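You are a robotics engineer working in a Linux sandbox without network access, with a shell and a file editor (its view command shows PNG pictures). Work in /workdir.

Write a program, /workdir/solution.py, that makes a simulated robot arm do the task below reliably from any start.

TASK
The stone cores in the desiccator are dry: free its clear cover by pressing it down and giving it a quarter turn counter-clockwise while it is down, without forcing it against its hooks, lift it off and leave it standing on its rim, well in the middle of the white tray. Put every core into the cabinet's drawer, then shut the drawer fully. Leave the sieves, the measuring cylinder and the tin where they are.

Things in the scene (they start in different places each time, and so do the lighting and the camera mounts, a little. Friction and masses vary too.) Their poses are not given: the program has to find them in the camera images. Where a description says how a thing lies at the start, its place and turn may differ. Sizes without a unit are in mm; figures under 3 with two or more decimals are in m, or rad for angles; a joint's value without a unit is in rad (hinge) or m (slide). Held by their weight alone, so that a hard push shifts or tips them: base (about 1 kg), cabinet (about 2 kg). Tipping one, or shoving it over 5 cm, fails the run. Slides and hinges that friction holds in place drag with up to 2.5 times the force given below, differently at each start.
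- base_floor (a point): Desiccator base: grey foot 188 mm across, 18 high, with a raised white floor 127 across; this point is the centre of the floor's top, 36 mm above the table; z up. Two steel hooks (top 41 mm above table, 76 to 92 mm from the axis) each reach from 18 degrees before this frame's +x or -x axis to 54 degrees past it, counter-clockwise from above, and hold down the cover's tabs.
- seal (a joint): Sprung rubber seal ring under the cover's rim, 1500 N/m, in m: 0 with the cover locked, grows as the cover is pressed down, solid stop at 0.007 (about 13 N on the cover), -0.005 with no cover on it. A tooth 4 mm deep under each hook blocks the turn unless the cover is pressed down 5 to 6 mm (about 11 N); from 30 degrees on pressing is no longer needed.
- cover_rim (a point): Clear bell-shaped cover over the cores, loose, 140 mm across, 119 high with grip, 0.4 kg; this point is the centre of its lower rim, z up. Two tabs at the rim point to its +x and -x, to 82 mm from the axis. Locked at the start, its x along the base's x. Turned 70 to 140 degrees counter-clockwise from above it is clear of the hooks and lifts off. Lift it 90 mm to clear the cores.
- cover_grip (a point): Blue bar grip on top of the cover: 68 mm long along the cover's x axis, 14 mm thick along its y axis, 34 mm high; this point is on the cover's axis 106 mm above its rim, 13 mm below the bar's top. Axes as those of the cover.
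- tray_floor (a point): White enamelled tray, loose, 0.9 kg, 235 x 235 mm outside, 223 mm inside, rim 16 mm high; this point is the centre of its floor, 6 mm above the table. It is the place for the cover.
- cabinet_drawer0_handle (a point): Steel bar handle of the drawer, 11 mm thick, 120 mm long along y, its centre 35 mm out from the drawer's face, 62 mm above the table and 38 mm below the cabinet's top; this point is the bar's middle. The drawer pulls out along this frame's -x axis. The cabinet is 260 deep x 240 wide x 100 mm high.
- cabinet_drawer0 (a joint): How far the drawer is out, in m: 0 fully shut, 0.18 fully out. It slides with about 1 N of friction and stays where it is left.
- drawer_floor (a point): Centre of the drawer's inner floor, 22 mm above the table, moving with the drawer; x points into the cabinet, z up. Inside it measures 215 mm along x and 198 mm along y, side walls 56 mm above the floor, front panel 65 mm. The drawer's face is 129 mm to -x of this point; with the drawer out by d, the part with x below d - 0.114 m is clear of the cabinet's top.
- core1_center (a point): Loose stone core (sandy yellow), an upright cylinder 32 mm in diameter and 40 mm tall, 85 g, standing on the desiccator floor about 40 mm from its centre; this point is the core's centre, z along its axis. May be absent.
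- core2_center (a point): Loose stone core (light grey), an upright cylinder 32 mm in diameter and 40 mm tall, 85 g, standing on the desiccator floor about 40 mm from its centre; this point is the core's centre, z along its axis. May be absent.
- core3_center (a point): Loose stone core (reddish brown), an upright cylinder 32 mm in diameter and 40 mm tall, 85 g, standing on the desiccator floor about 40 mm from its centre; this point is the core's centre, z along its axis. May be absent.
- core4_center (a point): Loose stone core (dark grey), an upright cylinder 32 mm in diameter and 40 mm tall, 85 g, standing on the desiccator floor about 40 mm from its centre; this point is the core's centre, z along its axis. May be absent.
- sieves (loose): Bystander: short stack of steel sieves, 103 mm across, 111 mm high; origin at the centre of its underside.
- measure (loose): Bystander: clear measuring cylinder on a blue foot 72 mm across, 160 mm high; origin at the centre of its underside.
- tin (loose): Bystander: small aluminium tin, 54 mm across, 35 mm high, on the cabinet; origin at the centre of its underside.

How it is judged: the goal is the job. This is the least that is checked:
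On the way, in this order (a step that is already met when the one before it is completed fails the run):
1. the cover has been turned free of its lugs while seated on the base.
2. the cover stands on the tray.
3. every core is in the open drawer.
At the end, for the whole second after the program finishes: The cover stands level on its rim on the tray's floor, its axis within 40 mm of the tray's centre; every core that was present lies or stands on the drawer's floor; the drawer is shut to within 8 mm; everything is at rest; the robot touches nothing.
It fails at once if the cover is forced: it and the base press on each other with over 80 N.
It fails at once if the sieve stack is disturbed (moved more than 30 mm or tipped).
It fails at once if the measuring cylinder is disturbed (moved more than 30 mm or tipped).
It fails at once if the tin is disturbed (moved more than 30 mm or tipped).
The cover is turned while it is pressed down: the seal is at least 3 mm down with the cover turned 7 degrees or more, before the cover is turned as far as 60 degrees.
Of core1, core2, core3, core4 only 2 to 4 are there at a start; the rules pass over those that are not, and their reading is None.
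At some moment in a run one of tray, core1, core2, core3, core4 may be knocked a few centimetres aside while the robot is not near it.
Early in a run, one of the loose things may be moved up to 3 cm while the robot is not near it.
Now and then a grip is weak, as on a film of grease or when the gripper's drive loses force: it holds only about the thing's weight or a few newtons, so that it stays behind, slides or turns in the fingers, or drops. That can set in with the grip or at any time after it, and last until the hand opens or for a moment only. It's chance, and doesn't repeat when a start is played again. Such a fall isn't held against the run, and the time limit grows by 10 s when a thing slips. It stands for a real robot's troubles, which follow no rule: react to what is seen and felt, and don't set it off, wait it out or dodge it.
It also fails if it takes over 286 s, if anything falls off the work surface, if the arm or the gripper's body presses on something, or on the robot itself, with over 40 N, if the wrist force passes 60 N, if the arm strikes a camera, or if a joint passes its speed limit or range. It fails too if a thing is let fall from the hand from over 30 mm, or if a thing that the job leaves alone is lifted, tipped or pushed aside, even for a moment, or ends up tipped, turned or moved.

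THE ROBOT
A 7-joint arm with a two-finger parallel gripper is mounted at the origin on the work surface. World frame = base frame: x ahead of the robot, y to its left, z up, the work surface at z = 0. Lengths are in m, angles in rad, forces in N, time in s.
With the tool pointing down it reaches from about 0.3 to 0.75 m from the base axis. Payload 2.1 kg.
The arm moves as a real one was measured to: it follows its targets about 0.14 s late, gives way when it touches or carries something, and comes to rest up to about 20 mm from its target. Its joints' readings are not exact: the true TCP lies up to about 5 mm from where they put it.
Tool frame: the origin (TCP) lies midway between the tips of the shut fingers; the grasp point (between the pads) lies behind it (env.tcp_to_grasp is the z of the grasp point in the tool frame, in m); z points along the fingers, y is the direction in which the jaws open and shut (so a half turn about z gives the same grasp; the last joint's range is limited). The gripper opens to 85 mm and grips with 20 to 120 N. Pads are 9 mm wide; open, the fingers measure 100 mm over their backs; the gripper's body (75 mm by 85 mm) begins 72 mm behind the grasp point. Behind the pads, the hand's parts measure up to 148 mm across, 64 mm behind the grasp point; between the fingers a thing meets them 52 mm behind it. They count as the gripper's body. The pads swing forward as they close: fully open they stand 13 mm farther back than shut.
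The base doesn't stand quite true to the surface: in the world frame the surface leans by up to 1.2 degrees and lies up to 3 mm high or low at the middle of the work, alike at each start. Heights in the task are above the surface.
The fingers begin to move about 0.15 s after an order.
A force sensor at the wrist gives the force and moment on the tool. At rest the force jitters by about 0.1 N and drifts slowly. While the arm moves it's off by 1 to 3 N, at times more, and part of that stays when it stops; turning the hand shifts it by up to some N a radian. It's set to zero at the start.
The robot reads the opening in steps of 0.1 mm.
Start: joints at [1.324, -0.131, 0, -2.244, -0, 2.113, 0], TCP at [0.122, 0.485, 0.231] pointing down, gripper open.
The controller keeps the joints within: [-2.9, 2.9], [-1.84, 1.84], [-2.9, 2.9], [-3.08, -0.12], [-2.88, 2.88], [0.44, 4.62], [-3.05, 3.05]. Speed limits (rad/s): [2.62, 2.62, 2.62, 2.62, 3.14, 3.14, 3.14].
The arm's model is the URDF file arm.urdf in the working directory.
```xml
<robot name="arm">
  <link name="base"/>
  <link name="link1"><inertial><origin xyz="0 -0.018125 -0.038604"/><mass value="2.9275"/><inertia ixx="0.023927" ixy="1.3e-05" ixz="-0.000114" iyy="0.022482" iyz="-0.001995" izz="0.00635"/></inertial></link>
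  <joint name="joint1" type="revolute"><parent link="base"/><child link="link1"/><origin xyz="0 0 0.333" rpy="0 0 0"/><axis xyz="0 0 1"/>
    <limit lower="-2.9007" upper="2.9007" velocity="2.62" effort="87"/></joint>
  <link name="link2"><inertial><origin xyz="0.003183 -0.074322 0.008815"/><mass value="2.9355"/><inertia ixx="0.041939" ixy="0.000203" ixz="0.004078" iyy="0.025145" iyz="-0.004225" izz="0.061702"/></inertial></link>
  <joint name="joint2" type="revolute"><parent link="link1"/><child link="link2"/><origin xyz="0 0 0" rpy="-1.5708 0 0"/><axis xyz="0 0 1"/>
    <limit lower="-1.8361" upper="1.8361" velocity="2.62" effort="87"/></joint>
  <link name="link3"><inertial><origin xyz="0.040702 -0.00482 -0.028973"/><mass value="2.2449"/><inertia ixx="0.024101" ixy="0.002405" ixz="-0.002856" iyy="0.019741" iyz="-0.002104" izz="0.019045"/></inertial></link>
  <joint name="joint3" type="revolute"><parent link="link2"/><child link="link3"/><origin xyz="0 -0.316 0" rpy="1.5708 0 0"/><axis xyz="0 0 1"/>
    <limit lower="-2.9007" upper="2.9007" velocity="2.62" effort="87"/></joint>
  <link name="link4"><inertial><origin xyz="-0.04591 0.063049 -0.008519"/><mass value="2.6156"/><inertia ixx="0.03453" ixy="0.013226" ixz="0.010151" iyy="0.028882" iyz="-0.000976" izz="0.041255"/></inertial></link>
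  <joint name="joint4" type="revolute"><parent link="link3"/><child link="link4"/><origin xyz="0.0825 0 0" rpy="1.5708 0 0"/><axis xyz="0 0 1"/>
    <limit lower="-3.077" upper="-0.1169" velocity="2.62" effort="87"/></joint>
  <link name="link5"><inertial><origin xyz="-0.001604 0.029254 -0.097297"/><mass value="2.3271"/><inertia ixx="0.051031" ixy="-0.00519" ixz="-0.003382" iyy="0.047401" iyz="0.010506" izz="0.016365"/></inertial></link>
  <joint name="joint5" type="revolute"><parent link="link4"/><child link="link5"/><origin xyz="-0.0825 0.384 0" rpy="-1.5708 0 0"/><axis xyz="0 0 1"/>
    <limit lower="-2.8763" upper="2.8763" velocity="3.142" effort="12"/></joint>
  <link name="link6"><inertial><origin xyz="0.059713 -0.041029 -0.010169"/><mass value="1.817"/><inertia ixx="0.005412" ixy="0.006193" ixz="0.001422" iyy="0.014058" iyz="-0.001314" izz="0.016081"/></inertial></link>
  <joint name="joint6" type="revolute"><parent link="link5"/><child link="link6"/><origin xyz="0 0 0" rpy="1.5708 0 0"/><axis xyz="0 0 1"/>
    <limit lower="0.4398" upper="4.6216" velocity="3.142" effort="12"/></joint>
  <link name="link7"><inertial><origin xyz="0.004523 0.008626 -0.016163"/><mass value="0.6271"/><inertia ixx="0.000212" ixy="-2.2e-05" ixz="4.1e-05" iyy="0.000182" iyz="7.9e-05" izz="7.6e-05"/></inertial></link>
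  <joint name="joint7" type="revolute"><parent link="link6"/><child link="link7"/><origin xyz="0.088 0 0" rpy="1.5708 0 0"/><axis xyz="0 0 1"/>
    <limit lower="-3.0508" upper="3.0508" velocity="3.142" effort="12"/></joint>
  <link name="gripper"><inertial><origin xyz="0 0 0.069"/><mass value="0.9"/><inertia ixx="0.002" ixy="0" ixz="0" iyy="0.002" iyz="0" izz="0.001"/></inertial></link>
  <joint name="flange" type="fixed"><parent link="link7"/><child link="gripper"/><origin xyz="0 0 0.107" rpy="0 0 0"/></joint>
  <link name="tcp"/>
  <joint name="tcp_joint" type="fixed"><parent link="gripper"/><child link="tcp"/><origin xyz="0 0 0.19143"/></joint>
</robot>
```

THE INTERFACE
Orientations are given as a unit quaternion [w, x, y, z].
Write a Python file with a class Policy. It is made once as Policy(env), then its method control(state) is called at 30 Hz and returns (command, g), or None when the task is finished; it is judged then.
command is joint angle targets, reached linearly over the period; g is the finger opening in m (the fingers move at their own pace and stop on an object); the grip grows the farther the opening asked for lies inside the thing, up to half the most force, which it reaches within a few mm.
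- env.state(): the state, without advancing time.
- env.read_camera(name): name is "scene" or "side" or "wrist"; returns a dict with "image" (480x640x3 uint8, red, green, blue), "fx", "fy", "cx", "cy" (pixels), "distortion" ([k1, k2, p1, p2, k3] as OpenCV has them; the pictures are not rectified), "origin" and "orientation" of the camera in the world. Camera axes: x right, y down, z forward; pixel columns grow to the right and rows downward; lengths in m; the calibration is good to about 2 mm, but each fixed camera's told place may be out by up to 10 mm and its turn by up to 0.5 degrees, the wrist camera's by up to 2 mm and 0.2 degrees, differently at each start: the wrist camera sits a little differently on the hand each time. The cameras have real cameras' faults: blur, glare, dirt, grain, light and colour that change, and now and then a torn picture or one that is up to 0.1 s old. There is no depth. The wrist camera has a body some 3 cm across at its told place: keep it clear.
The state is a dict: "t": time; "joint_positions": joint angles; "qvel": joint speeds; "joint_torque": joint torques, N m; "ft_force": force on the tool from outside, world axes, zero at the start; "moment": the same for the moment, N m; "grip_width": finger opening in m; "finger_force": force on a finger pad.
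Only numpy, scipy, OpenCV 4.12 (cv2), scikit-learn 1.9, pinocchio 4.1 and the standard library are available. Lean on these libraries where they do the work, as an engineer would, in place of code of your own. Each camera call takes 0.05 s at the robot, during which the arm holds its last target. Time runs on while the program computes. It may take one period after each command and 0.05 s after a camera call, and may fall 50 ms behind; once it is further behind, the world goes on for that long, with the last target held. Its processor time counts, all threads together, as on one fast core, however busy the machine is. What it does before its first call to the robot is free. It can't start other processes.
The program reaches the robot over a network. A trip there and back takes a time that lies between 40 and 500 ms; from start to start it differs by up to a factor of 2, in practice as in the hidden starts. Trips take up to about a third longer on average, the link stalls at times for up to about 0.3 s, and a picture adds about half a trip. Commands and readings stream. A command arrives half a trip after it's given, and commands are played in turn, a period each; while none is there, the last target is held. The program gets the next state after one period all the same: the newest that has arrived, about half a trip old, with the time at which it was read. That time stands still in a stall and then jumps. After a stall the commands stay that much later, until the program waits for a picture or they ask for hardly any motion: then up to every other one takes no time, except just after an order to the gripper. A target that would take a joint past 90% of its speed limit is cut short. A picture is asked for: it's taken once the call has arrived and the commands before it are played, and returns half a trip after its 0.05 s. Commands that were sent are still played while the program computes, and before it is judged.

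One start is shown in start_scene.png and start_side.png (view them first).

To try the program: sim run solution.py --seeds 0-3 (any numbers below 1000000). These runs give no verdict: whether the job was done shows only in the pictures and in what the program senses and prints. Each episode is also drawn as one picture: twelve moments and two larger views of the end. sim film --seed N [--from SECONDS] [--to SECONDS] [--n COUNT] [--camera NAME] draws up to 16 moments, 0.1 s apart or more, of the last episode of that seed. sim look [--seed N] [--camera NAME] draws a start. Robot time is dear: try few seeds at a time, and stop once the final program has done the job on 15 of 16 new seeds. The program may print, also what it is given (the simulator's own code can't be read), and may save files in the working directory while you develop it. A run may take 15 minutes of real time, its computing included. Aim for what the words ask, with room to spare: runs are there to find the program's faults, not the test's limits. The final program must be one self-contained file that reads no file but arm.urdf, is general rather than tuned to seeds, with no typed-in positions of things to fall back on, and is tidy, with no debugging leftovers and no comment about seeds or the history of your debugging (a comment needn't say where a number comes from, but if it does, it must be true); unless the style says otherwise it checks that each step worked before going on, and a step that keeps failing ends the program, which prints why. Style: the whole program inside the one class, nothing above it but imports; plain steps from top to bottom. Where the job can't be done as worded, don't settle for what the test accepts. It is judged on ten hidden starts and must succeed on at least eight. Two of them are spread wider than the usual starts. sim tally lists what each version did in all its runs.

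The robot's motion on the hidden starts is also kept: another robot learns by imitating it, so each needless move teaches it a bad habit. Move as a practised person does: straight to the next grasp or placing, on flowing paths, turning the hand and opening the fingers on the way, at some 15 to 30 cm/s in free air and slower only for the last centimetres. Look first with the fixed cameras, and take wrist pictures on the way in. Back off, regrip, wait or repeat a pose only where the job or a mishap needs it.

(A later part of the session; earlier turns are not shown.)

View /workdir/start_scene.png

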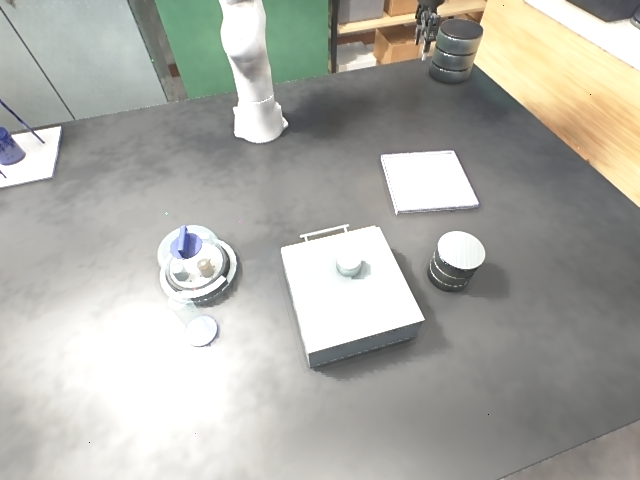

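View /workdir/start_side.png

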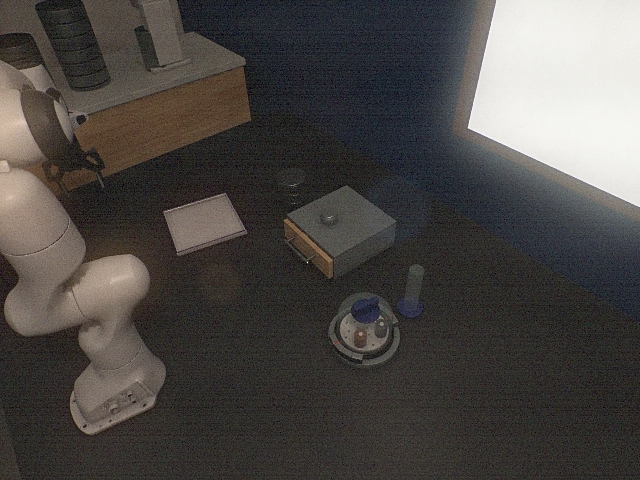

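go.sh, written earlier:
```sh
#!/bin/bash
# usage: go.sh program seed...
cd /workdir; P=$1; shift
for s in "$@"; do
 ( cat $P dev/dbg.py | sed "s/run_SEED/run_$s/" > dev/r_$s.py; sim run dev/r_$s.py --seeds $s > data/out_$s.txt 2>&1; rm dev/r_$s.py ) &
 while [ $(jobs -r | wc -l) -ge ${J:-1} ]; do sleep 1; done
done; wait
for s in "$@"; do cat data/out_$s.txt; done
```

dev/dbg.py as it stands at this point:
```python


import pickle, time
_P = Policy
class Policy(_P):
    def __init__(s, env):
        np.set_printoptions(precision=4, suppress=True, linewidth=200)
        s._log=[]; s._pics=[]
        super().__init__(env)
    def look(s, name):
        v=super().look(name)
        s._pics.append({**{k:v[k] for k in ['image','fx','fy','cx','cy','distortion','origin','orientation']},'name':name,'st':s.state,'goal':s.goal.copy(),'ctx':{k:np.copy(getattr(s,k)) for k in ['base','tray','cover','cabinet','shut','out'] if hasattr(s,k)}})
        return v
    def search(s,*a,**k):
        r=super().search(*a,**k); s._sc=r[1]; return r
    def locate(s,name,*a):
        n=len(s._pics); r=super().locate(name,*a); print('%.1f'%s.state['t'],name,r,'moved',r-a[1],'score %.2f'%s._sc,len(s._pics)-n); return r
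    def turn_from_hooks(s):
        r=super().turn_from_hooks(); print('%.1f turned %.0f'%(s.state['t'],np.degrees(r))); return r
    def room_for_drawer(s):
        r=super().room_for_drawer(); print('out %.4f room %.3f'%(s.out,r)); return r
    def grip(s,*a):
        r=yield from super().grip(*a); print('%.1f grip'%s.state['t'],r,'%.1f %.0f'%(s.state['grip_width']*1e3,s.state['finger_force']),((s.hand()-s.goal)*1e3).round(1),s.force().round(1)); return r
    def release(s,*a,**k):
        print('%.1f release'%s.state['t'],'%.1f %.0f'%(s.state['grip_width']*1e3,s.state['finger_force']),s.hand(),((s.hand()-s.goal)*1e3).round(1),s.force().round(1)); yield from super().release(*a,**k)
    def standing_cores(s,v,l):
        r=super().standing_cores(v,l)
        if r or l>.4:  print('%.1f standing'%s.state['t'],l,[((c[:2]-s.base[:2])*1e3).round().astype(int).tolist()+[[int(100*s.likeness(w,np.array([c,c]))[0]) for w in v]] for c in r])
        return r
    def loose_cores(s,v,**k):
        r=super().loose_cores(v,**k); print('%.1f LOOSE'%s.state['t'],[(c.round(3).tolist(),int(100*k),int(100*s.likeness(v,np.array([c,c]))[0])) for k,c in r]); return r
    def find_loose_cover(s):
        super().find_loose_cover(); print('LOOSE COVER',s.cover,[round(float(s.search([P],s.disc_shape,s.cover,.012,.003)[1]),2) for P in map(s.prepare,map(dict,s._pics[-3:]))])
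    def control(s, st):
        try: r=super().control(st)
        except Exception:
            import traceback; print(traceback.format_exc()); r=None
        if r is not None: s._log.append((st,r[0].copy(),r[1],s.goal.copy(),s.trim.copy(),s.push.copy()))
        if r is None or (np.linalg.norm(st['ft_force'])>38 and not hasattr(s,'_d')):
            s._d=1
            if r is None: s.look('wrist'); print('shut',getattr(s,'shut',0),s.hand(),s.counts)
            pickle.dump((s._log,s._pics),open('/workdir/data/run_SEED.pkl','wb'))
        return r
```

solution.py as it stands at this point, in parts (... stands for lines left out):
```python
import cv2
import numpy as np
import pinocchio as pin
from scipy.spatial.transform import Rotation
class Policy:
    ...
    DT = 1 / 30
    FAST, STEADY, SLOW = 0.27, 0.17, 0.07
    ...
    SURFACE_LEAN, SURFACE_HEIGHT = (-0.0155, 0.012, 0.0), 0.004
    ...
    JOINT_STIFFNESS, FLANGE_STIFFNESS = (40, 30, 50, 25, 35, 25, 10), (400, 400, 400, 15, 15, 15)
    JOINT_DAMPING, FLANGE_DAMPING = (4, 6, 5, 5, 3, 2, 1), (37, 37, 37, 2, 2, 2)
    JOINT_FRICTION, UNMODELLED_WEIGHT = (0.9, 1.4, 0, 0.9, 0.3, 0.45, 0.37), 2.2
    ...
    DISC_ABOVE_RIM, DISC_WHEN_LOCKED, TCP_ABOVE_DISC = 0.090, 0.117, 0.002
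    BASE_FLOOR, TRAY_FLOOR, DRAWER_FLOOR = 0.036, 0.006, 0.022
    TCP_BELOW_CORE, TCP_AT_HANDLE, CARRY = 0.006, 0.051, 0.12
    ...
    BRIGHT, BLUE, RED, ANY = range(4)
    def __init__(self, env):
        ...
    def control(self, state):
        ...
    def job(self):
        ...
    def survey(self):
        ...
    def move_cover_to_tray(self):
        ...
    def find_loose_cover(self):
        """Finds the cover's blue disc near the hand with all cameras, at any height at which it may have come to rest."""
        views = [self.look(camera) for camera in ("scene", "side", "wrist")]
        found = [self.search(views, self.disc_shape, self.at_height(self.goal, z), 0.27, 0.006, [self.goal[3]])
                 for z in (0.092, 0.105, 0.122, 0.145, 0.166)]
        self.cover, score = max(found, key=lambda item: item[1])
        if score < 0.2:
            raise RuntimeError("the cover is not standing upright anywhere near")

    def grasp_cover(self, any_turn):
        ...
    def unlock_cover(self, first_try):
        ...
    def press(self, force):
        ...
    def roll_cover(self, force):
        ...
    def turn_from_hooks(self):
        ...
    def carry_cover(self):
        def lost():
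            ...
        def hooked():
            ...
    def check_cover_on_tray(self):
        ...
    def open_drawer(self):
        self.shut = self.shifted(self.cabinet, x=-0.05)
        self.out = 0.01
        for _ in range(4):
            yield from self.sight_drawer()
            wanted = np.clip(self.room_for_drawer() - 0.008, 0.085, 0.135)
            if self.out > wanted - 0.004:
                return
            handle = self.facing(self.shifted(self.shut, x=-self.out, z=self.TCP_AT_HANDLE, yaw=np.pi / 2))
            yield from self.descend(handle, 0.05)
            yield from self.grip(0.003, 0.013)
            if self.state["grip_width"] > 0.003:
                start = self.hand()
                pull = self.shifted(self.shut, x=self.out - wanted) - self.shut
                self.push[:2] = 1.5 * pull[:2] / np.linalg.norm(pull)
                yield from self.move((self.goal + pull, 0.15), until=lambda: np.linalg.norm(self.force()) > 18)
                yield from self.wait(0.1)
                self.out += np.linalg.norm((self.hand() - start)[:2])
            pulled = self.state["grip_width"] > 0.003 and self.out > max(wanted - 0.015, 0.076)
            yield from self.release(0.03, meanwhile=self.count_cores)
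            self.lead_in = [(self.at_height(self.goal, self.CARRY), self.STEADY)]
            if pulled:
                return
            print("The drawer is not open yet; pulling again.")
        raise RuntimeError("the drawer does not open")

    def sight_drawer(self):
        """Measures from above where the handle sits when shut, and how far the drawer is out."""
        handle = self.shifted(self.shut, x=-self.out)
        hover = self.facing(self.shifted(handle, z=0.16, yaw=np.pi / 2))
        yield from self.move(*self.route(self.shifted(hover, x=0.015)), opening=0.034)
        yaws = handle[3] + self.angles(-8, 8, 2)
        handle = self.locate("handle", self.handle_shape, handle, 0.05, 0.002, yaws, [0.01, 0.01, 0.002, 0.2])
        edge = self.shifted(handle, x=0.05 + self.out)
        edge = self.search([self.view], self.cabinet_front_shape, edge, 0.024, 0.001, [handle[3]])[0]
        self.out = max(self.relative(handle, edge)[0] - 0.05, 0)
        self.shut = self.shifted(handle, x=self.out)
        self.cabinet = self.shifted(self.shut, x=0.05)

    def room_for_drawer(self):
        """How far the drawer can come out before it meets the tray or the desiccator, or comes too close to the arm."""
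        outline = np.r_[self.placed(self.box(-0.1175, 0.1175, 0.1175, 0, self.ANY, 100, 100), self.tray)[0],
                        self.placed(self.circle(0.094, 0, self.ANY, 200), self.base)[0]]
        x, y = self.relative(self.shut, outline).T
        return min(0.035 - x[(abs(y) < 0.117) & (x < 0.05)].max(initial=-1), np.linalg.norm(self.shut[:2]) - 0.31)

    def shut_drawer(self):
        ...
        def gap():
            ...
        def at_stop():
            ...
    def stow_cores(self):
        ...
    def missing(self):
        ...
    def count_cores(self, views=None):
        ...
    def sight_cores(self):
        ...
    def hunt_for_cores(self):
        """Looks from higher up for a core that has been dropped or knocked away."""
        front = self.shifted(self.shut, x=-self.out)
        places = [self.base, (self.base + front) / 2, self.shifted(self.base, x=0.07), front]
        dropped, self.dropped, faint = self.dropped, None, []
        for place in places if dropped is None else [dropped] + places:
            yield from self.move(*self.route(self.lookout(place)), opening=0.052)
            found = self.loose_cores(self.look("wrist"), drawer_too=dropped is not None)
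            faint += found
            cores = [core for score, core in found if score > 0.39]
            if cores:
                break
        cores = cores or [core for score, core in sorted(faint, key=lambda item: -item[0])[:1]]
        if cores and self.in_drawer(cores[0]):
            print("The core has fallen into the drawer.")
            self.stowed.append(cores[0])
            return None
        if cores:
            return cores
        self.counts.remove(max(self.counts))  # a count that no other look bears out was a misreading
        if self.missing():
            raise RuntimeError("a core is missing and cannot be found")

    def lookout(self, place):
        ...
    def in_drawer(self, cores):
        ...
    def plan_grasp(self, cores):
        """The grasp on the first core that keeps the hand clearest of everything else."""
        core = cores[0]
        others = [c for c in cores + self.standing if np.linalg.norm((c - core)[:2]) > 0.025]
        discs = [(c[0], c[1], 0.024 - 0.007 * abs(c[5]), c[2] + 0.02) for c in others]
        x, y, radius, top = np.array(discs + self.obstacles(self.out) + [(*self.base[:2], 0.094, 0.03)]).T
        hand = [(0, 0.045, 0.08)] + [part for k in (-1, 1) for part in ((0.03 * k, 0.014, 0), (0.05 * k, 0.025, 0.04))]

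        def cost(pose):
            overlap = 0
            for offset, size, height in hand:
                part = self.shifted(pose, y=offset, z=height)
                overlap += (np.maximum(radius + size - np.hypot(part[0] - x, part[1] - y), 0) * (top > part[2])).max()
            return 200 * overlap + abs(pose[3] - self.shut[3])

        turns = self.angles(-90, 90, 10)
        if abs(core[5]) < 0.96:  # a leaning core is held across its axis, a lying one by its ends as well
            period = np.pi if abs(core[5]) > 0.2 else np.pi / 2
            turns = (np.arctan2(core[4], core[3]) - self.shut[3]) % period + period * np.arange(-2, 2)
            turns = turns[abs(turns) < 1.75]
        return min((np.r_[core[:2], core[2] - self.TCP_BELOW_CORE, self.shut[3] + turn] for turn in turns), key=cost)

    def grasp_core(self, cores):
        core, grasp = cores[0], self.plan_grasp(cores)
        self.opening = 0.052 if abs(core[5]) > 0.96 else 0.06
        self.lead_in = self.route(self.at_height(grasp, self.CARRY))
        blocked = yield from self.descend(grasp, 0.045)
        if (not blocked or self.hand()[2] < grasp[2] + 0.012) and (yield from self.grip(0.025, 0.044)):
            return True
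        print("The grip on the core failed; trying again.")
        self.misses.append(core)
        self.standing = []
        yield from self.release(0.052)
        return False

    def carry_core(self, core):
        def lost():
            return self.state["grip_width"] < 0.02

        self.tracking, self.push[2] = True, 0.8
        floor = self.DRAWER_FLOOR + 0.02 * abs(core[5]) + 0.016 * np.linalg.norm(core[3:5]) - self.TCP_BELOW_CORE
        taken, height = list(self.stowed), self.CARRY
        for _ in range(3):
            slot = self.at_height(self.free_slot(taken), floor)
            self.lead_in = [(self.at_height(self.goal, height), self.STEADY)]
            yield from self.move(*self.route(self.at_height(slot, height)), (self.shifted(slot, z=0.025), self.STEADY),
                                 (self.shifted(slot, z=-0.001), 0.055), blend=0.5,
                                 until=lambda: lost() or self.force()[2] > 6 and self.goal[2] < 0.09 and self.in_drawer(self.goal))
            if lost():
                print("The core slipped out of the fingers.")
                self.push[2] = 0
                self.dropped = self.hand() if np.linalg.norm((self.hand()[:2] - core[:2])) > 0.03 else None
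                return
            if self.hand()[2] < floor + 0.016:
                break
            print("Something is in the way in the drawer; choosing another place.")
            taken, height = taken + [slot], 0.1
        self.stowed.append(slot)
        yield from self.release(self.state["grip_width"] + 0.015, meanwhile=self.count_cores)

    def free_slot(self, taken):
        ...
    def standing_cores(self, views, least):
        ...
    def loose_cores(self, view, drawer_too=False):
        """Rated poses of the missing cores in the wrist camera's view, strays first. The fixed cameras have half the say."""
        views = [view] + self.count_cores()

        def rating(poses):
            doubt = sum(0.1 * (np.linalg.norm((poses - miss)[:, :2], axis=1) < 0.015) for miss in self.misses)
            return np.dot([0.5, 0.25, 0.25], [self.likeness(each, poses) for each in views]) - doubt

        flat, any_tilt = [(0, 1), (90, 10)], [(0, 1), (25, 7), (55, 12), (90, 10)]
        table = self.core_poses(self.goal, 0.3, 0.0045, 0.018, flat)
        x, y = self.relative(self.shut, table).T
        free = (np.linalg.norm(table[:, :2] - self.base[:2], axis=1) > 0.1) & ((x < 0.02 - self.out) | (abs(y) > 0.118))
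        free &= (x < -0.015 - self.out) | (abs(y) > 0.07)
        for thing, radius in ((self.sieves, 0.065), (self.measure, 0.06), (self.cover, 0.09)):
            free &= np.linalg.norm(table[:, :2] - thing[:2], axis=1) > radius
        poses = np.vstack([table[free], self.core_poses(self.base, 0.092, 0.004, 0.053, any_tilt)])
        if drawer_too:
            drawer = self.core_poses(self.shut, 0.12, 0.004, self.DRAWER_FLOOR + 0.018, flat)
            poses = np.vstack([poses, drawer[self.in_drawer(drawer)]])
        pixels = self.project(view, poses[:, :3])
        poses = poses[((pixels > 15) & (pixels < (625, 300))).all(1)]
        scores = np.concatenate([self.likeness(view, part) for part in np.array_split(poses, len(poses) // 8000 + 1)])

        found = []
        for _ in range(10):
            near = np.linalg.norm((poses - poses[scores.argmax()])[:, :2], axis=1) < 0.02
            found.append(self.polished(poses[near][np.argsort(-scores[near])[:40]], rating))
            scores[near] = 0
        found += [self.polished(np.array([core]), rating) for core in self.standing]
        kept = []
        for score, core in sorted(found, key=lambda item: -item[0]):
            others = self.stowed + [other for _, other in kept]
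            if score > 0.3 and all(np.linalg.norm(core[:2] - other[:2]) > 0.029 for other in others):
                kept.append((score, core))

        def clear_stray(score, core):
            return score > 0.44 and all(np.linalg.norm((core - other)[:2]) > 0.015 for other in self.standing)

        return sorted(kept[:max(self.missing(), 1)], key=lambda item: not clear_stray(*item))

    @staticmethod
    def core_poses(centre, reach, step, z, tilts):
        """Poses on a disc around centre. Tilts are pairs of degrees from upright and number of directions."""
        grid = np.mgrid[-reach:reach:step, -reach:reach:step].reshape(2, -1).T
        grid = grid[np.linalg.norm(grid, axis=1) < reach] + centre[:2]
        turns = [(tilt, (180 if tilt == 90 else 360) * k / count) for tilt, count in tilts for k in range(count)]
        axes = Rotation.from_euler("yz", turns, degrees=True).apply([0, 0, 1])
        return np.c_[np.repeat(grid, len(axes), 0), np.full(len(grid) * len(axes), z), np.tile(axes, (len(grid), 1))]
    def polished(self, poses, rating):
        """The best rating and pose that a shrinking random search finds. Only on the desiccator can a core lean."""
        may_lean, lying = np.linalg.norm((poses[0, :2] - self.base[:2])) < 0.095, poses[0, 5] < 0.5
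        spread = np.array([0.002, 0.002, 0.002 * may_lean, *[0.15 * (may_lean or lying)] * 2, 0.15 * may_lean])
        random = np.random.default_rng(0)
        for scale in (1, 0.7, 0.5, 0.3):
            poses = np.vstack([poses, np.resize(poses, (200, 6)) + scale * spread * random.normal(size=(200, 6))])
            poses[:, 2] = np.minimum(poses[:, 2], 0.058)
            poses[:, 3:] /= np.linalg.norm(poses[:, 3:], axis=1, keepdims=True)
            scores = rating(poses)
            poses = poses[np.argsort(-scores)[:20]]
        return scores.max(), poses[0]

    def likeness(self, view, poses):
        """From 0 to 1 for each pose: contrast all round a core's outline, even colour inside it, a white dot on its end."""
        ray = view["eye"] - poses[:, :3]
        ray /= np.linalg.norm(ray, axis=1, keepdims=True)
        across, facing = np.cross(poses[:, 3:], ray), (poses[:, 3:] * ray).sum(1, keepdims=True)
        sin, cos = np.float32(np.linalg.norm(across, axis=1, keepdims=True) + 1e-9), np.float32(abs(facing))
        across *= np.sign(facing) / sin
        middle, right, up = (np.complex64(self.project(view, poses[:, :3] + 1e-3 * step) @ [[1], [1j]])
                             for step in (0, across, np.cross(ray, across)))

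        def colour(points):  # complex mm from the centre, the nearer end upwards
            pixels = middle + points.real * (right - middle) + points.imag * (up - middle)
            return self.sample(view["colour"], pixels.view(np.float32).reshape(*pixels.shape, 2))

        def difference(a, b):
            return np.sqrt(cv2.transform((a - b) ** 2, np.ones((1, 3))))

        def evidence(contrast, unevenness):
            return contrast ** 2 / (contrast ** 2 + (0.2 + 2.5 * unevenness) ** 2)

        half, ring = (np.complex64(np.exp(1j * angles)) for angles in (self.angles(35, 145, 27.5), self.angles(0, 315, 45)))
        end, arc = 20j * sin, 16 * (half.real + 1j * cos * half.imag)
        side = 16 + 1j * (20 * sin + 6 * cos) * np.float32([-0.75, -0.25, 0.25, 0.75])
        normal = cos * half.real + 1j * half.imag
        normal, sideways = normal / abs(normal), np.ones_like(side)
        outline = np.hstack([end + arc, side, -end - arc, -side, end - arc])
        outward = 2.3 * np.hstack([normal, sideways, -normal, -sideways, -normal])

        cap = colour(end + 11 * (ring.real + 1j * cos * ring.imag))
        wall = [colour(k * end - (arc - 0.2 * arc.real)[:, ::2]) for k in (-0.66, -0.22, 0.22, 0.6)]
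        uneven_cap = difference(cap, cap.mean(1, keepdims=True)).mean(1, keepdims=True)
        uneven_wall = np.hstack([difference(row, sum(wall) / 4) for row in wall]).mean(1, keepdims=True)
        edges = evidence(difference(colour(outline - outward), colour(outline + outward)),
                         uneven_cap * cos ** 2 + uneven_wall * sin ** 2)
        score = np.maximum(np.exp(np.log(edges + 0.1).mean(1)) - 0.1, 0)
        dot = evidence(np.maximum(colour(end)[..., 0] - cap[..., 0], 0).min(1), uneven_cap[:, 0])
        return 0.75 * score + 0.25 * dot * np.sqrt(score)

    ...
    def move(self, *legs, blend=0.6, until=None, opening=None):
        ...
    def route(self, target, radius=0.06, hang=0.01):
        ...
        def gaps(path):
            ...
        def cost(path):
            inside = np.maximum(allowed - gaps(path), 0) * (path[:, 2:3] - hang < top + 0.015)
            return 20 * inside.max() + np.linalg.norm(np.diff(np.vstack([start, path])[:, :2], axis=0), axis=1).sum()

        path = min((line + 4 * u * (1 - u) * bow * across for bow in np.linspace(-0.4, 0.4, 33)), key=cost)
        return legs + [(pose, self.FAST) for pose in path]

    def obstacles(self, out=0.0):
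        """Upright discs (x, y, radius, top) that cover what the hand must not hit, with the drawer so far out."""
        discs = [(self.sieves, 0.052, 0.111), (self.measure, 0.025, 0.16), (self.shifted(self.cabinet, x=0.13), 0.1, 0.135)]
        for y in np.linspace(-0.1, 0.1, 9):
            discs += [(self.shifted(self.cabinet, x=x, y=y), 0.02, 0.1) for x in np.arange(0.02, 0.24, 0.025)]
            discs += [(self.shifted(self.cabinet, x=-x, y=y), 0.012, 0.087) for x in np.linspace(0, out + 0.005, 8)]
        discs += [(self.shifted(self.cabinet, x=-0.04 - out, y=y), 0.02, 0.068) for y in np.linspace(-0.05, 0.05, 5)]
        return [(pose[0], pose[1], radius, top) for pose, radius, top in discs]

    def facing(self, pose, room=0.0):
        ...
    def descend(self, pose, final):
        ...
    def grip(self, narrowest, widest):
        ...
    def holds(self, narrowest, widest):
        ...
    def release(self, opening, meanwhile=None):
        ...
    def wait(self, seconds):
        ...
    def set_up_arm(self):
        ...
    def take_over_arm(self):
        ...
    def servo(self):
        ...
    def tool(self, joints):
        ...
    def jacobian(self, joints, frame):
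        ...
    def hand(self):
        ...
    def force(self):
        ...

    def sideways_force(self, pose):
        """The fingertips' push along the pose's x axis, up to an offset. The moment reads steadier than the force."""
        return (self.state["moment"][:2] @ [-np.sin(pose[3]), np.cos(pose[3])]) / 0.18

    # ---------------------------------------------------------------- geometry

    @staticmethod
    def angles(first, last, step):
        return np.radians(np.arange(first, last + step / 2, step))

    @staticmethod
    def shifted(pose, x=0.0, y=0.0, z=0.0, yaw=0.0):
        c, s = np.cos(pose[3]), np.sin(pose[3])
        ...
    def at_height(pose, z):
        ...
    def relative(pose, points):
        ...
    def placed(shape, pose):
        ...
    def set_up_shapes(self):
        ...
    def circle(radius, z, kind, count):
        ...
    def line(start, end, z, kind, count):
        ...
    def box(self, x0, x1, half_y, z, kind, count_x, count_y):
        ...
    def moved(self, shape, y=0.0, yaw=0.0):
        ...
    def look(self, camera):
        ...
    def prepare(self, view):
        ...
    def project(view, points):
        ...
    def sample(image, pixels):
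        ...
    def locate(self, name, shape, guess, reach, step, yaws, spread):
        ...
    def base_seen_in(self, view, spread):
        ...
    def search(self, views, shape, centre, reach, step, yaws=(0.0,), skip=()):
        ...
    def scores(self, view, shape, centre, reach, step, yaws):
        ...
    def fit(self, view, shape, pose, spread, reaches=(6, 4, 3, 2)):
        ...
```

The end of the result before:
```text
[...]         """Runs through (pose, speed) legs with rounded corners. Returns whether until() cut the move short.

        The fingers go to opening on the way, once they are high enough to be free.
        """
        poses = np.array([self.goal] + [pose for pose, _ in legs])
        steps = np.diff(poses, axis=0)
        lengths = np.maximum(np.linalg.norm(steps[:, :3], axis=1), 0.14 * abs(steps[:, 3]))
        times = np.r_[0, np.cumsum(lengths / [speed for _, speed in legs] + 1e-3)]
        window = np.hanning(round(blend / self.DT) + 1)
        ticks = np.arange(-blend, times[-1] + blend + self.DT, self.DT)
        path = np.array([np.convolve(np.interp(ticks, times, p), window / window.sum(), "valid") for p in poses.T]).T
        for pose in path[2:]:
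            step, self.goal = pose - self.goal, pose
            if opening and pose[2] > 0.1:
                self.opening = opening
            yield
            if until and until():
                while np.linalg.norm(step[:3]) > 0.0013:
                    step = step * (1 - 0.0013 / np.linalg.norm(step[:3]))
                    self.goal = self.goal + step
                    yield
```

```bash
cd /workdir && python - <<'E'
s=open('solution.py').read()
def rep(a,b):
    global s
    assert s.count(a)==1,(a,s.count(a)); s=s.replace(a,b)
rep('''            return 200 * overlap + abs(pose[3] - self.shut[3])
''','''            tried = sum(np.linalg.norm((pose - miss) * [1, 1, 0, 0.04]) < 0.012 for miss in self.misses)
            return 200 * overlap + tried + abs(pose[3] - self.shut[3])
''')
rep("self.misses.append(core)","self.misses.append(grasp)")
rep("np.linalg.norm((poses - miss)[:, :2], axis=1)","np.linalg.norm(poses[:, :2] - miss[:2], axis=1)")
rep('pulled = self.state["grip_width"] > 0.003 and','pulled = 0.003 < self.state["grip_width"] < 0.013 and')
rep('''        edge = self.shifted(handle, x=0.05 + self.out)
        edge = self.search([self.view], self.cabinet_front_shape, edge, 0.024, 0.001, [handle[3]])[0]
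        self.out = max(self.relative(handle, edge)[0] - 0.05, 0)
''','''        if self.out < 0.04:  # the cabinet's front edge is in view as well
            edge = self.shifted(handle, x=0.05 + self.out)
            self.cabinet = self.search([self.view], self.cabinet_front_shape, edge, 0.024, 0.001, [handle[3]])[0]
        self.out = max(self.relative(handle, self.cabinet)[0] - 0.05, 0)
''')
rep("def obstacles(self, out=0.0):","def obstacles(self, out=0.03):")
rep("< 0.028:\n                return","< 0.022:\n                return")
rep('''        """Finds the cover's blue disc near the hand with all cameras, at any height at which it may have come to rest."""''','''        """Finds the cover's blue disc near the hand with all cameras, at any height it may have come to rest at."""''')
rep('''        """How far the drawer can come out before it meets the tray or the desiccator, or comes too close to the arm."""''','''        """How far the drawer can come out before it meets the tray or the desiccator, or is too close to reach."""''')
rep('''        return min(0.035 - x[(abs(y) < 0.117) & (x < 0.05)].max(initial=-1), np.linalg.norm(self.shut[:2]) - 0.31)''','''        nearest = x[(abs(y) < 0.117) & (x < 0.05)].max(initial=-1)
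        return min(0.035 - nearest, np.linalg.norm(self.shut[:2]) - 0.31)''')
rep('''        self.tracking, self.push[2] = True, 0.8
''','''        def landed():
            return self.force()[2] > 6 and self.goal[2] < 0.09 and self.in_drawer(self.goal)

        self.tracking, self.push[2] = True, 0.8
''')
rep('''(self.shifted(slot, z=-0.001), 0.055), blend=0.5,
                                 until=lambda: lost() or self.force()[2] > 6 and self.goal[2] < 0.09 and self.in_drawer(self.goal))''','''(self.shifted(slot, z=-0.001), 0.055), blend=0.5, until=lambda: lost() or landed())''')
rep("np.linalg.norm((self.hand()[:2] - core[:2]))","np.linalg.norm(self.hand()[:2] - core[:2])")
rep("np.linalg.norm((poses[0, :2] - self.base[:2]))","np.linalg.norm(poses[0, :2] - self.base[:2])")
rep('''        return min((np.r_[core[:2], core[2] - self.TCP_BELOW_CORE, self.shut[3] + turn] for turn in turns), key=cost)''','''        return min((np.r_[core[:2], core[2] - self.TCP_BELOW_CORE, yaw] for yaw in self.shut[3] + turns), key=cost)''')
rep('''        """Rated poses of the missing cores in the wrist camera's view, strays first. The fixed cameras have half the say."""''','''        """(Rating, pose) of the missing cores in a wrist view, strays first. The fixed cameras have half the say."""''')
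rep('''        """From 0 to 1 for each pose: contrast all round a core's outline, even colour inside it, a white dot on its end."""''','''        """From 0 to 1 for each pose: contrast round a core's outline, even colour inside it, a dot on its end."""''')
rep('''        half, ring = (np.complex64(np.exp(1j * angles)) for angles in (self.angles(35, 145, 27.5), self.angles(0, 315, 45)))
''','''        half = np.complex64(np.exp(1j * self.angles(35, 145, 27.5)))
        ring = np.complex64(np.exp(1j * self.angles(0, 315, 45)))
''')
# the hunt returns a list in every case; the search space gets its own step
rep('''            self.stowed.append(cores[0])
            return None
        if cores:
            return cores
        self.counts.remove(max(self.counts))  # a count that no other look bears out was a misreading
        if self.missing():
            raise RuntimeError("a core is missing and cannot be found")
''','''            self.stowed.append(cores[0])
            return []
        if not cores:
            self.counts.remove(max(self.counts))  # a count that no other look bears out was a misreading
            if self.missing():
                raise RuntimeError("a core is missing and cannot be found")
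        return cores
''')
a=s.index("        flat, any_tilt = "); b=s.index("        pixels = self.project(view, poses[:, :3])\n")
body=s[a:b]
s=s[:a]+"        poses = self.resting_poses(drawer_too)\n"+s[b:]
rep('''    @staticmethod
    def core_poses(''','''    def resting_poses(self, drawer_too):
        """A coarse grid of the ways a core can rest near the hand: on the table, on the desiccator, in the drawer."""
'''+body+'''        return poses

    @staticmethod
    def core_poses(''')
open('solution.py','w').write(s)
d=open('dev/dbg.py').read()
d=d.replace("    def control(s, st):","""    def check_cover_on_tray(s):
        print('out after shut %.4f'%s.out)
        yield from super().check_cover_on_tray()
        for v in map(s.prepare,map(dict,s._pics[-2:])):
            t,a=s.search([v], s.tray_shape, s.tray, 0.08, 0.003, s.tray[3] + s.angles(-44, 44, 4));c,b=s.search([v], s.disc_shape, s.cover, 0.1, 0.003)
            print('cover off',((c-t)[:2]*1e3).round(),'tray moved',((t-s.tray)[:2]*1e3).round(),'%.2f %.2f'%(a,b))
    def control(s, st):""")
open('dev/dbg.py','w').write(d)
E
awk 'length>120{print FILENAME": "FNR": "length}' solution.py; J=4 dev/go.sh solution.py 50 51 52 53 54 55 56 57 | grep -v -E "peaks|printed|1 run|standing|grip True|release 29|release 28"; sim tally | tail -9
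```

```text
solution.py: 648: 124
solution.py: 656: 121
solution.py: 811: 126
solution.py: 896: 121
solution.py: 913: 123
seed 50: ran (62.08 s, 0.33 s of it while the program computed)
    2.3 cover [0.4191 0.3826 0.1168 0.5756] moved [-0.0029  0.0046 -0.0002  0.052 ] score 0.62 1
    7.2 turned 46
    8.4 turned 94
    12.4 tray [ 0.3776 -0.2867  0.0023  0.5335] moved [0.0276 0.0133 0.0023 0.0099] score 0.67 1
    13.5 release 11.5 62 [ 0.3776 -0.2867  0.0977  1.4961] [ 0.   0.   3.8 -4.9] [0.5 0.7 7.3]
    15.8 handle [ 0.4872 -0.0799 -0.0012 -0.0305] moved [ 0.005  -0.006  -0.0012  0.0394] score 0.63 1
    out 0.0060 room 0.064
    18.8 release 6.8 60 [ 0.4116 -0.0766  0.0488  1.5383] [ 3.3  0.9 -0.9 -2. ] [ 3.9 -1.8 -2.3]
    The core slipped out of the fingers.
    out after shut 0.0002
    cover off [6. 0.] tray moved [-18.  -3.] 0.88 0.74
    cover off [-6. -3.] tray moved [-9. -9.] 0.95 0.85
    Done: the cover is on the tray and 4 cores are in the shut drawer.
    shut [ 0.4932 -0.08   -0.0012 -0.0305] [ 0.4377 -0.0781  0.1087 -0.0306] [2, 2, 2, 4, 4, 4, 4, 4, 4, 4, 4, 4, 4, 4]
seed 50 drawn, picture: /workdir/pics/film_110_50.png
seed 51: ran (58.91 s, 1.07 s of it while the program computed)
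    4.6 cover [ 0.5767 -0.3077  0.1148 -0.3204] moved [ 0.0047  0.0043 -0.0022  0.0287] score 0.54 1
    9.3 turned 43
    10.6 turned 91
    14.4 tray [0.4873 0.3013 0.0007 0.3786] moved [ 0.0113 -0.0047  0.0007  0.0296] score 0.58 1
    15.4 release 11.7 62 [0.4871 0.2996 0.097  1.5075] [-0.2 -1.7  3.5  6.5] [ 0.6 -1.3  5.7]
    17.9 handle [ 0.5938  0.0181  0.0003 -0.0602] moved [0.0036 0.0019 0.0003 0.0096] score 0.65 1
    out 0.0101 room 0.294
    21.1 release 6.6 60 [0.4655 0.0267 0.0514 1.5103] [-3.5  1.1  0.1 -0.3] [1.  0.4 0.4]
    47.2 LOOSE [([0.552, -0.283, 0.055, 0.051, 0.043, 0.998], 64, 46)]
    out after shut 0.0000
    cover off [ 6. -2.] tray moved [-9. -3.] 0.58 0.47
    cover off [ -0. -17.] tray moved [-6. 15.] 0.76 0.83
    Done: the cover is on the tray and 4 cores are in the shut drawer.
    shut [ 0.6038  0.0175  0.0003 -0.0602] [ 0.5478  0.0214  0.1091 -0.0563] [2, 2, 3, 4, 4, 3, 4, 4, 4, 3, 4, 3, 4, 4]
seed 51 drawn, picture: /workdir/pics/film_111_51.png
seed 52: ran (41.38 s, 0.28 s of it while the program computed)
    4.3 cover [ 0.4184 -0.2562  0.1155 -0.5883] moved [-0.0096 -0.0042 -0.0015  0.0225] score 0.63 1
    9.1 turned 48
    10.3 turned 92
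    13.8 tray [ 0.5003  0.2488  0.0008 -0.0052] moved [-0.0117 -0.0092  0.0008 -0.0052] score 0.87 1
    14.8 release 11.7 61 [0.5023 0.2476 0.0963 1.5011] [ 2.  -1.1  4.9  0.1] [ 0.5 -2.1  4.8]
    17.4 handle [ 0.5033 -0.0371 -0.001  -0.0745] moved [-0.0089  0.0007 -0.001  -0.0047] score 0.80 1
    out 0.0080 room 0.203
    20.6 release 6.8 60 [ 0.3745 -0.0278  0.0498  1.493 ] [-2.2 -0.1 -0.2 -3.4] [ 1.5  1.2 -0.5]
    out after shut 0.0011
    cover off [11. -7.] tray moved [18.  9.] 0.90 0.81
    cover off [  5. -19.] tray moved [36. 12.] 0.42 0.15
    Done: the cover is on the tray and 2 cores are in the shut drawer.
    shut [ 0.5113 -0.0377 -0.001  -0.0745] [ 0.4548 -0.0334  0.1096 -0.0717] [2, 2, 2, 2, 2, 2, 2, 2, 2]
seed 52 drawn, picture: /workdir/pics/film_112_52.png
seed 53: ran (53.09 s, 0.29 s of it while the program computed)
    4.5 cover [ 0.3959 -0.3561  0.1157  0.5237] moved [-0.0021 -0.0021 -0.0013  0.0001] score 0.65 1
    9.3 turned 54
    10.5 turned 92
    14.8 tray [0.359  0.3889 0.0019 1.2604] moved [-0.003  -0.0131  0.0019 -0.0486] score 0.64 1
    15.9 release 11.7 62 [ 0.3619  0.3889  0.0967 -1.5663] [ 3.  -0.   5.6  4.5] [ 0.3 -0.5  7.6]
    19.2 handle [ 0.5823 -0.0611 -0.0015 -0.029 ] moved [-0.0017 -0.0071 -0.0015 -0.029 ] score 0.66 1
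    out 0.0019 room 0.277
    22.5 release 6.8 60 [ 0.4487 -0.0609  0.0495 -1.6043] [-0.6 -3.7 -0.  -4.5] [ 2.4 -1.4 -0.6]
    30.0 release 30.7 23 [ 0.5905 -0.0182  0.0335 -0.036 ] [ 0.  -1.9 -1.5 -7. ] [-0.1  0.1 -1.2]
    out after shut 0.0000
    cover off [12. -6.] tray moved [-3. 15.] 0.83 0.72
    cover off [  3. -12.] tray moved [ 9. 15.] 0.79 0.81
    Done: the cover is on the tray and 3 cores are in the shut drawer.
    shut [ 0.5842 -0.0612 -0.0015 -0.029 ] [ 0.5344 -0.0614  0.108  -0.0296] [2, 2, 2, 3, 3, 3, 3, 2, 3, 3, 3]
seed 53 drawn, picture: /workdir/pics/film_109_53.png
seed 54: ran (57.79 s, 0.24 s of it while the program computed)
    4.3 cover [ 0.3899 -0.3022  0.1152  0.0939] moved [ 0.0039  0.0038 -0.0018  0.0066] score 0.71 1
    9.0 turned 48
    10.2 turned 94
    14.0 tray [0.3818 0.3211 0.0013 0.1797] moved [ 0.0018 -0.0089  0.0013  0.0051] score 0.69 1
    15.0 release 11.7 62 [0.3845 0.3202 0.0965 1.5057] [ 2.7 -0.9  4.   4.7] [0.4 0.1 5.4]
    17.6 handle [ 0.5377  0.0184  0.0005 -0.0668] moved [0.0076 0.0022 0.0005 0.003 ] score 0.73 1
    out 0.0000 room 0.228
    20.9 release 6.6 60 [0.4004 0.0279 0.0522 1.5018] [-2.7  0.5  0.7 -2.2] [ 1.1 -0.2  0.5]
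    out after shut 0.0000
    cover off [15. -7.] tray moved [-21.   0.] 0.76 0.72
    cover off [ -0. -13.] tray moved [-12.  -3.] 0.80 0.77
    Done: the cover is on the tray and 4 cores are in the shut drawer.
    shut [ 0.5377  0.0184  0.0005 -0.0668] [ 0.4832  0.022   0.1089 -0.0616] [2, 2, 3, 4, 4, 4, 4, 4, 4, 4, 4, 4, 4]
seed 54 drawn, picture: /workdir/pics/film_113_54.png
seed 55: ran (53.33 s, 0.3 s of it while the program computed)
    4.8 cover [ 0.5153 -0.4259  0.1162 -0.3185] moved [-0.0027  0.0001 -0.0008  0.0305] score 0.63 1
    9.8 turned 41
    11.1 turned 89
    15.2 tray [0.422  0.2683 0.0037 0.7417] moved [-0.     -0.0077  0.0037 -0.0437] score 0.59 1
    16.2 release 11.5 62 [0.4248 0.2675 0.099  1.5039] [ 2.8 -0.9  4.7  2.9] [ 0.8 -0.6  6.2]
    18.9 handle [ 0.5915 -0.0316 -0.0001 -0.1167] moved [-0.0047 -0.0057 -0.0001 -0.0469] score 0.61 1
    out 0.0094 room 0.232
    22.1 release 6.7 60 [ 0.4661 -0.0184  0.0513  1.4513] [-0.7 -1.5  0.4 -2.8] [ 2.5 -1.7 -0. ]
    out after shut 0.0000
    cover off [-0.  2.] tray moved [-3.  0.] 0.75 0.36
    cover off [  3. -13.] tray moved [ 3. 21.] 0.85 0.77
    Done: the cover is on the tray and 3 cores are in the shut drawer.
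    shut [ 0.6008 -0.0327 -0.0001 -0.1167] [ 0.5492 -0.0266  0.1093 -0.1123] [2, 2, 3, 3, 3, 3, 3, 3, 3, 3, 3]
seed 55 drawn, picture: /workdir/pics/film_114_55.png
seed 56: ran (49.44 s, 0.4 s of it while the program computed)
    2.8 cover [0.539  0.323  0.1155 0.267 ] moved [-0.009  -0.001  -0.0015  0.0052] score 0.70 1
    The cover is not free yet; gripping again.
    7.8 release 14.9 53 [0.5438 0.3224 0.1057 1.2418] [ 3.5 -0.7 -5.9 -5.2] [ 1.   2.  11.1]
    10.5 cover [0.5411 0.3186 0.1135 0.9162] moved [-0.0023 -0.0031 -0.0035 -0.3224] score 0.67 1
    12.2 turned 13
    15.4 turned 58
    16.5 turned 92
    20.5 tray [ 0.4845 -0.3471  0.0012  1.5004] moved [-0.0215  0.0249  0.0012  0.0169] score 0.55 1
    21.6 release 11.7 62 [ 0.4864 -0.3474  0.0964  1.6393] [ 1.9 -0.3  4.3 -1.3] [1.1 0.2 7.2]
    24.6 handle [ 0.5827  0.0394 -0.0009  0.0769] moved [-0.0074 -0.0044 -0.0009  0.0071] score 0.78 1
    out 0.0069 room 0.281
    27.8 release 6.7 60 [0.4535 0.0296 0.0499 1.648 ] [-1.5  0.  -0.2  0.3] [ 1.7 -1.2 -0.4]
    out after shut 0.0000
    cover off [8. 3.] tray moved [6. 0.] 0.90 0.66
    cover off [-4. -3.] tray moved [ 6. -3.] 0.96 0.83
    Done: the cover is on the tray and 2 cores are in the shut drawer.
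    shut [ 0.5895  0.04   -0.0009  0.0769] [0.5365 0.036  0.1098 0.0765] [2, 2, 1, 2, 2, 2, 2, 2, 2]
seed 56 drawn, picture: /workdir/pics/film_115_56.png
seed 57: ran (44.79 s, 1.57 s of it while the program computed)
    2.7 cover [ 0.5087  0.2914  0.1173 -0.187 ] moved [-0.0033 -0.0026  0.0003  0.0748] score 0.60 1
    7.4 turned 48
    8.6 turned 92
    12.6 tray [ 0.5105 -0.3879  0.0028  1.1409] moved [-0.0015  0.0021  0.0028  0.0064] score 0.53 1
    13.6 release 11.5 61 [ 0.5116 -0.3884  0.0981  1.6421] [ 1.1 -0.6  3.6  1.5] [0.5 0.8 5.7]
    16.6 handle [ 0.5814  0.0228 -0.0005  0.0929] moved [-0.0028 -0.003  -0.0005  0.0231] score 0.61 1
    out 0.0000 room 0.272
    19.9 release 6.7 60 [0.4449 0.0111 0.0504 1.6598] [-2.1  0.8 -0.1 -4. ] [ 1.3 -1.2 -0.5]
    30.3 LOOSE [([0.483, 0.327, 0.058, 0.039, -0.066, 0.997], 37, 30)]
    32.3 LOOSE [([0.485, 0.328, 0.058, -0.04, -0.056, 0.998], 62, 79)]
    out after shut 0.0000
    cover off [13.  2.] tray moved [-12.  -3.] 0.88 0.84
    cover off [-8. -4.] tray moved [18. -3.] 0.89 0.85
    Done: the cover is on the tray and 2 cores are in the shut drawer.
    shut [ 0.5814  0.0228 -0.0005  0.0929] [0.533  0.0191 0.11   0.0921] [2, 2, 0, 1, 1, 2, 2, 1, 2, 2, 2]
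seed 57 drawn, picture: /workdir/pics/film_116_57.png
version 85, dev/r_52.py: 1 runs, on seeds 52; peak wrist force 16 N, highest fall 0 mm, largest shift of a thing to be left alone 0 mm
version 86, dev/r_53.py: 1 runs, on seeds 53; peak wrist force 18 N, highest fall 1 mm, largest shift of a thing to be left alone 1 mm
version 87, dev/r_51.py: 1 runs, on seeds 51; peak wrist force 19 N, highest fall 0 mm, largest shift of a thing to be left alone 0 mm
version 88, dev/r_50.py: 1 runs, on seeds 50; peak wrist force 16 N, highest fall 0 mm, largest shift of a thing to be left alone 0 mm
version 89, dev/r_54.py: 1 runs, on seeds 54; peak wrist force 16 N, highest fall 0 mm, largest shift of a thing to be left alone 0 mm
version 90, dev/r_55.py: 1 runs, on seeds 55; peak wrist force 19 N, highest fall 0 mm, largest shift of a thing to be left alone 0 mm
version 91, dev/r_57.py: 1 runs, on seeds 57; peak wrist force 18 N, highest fall 0 mm, largest shift of a thing to be left alone 0 mm
version 92, dev/r_56.py: 1 runs, on seeds 56; peak wrist force 22 N, highest fall 0 mm, largest shift of a thing to be left alone 0 mm
The program as it stands hasn't run.
```

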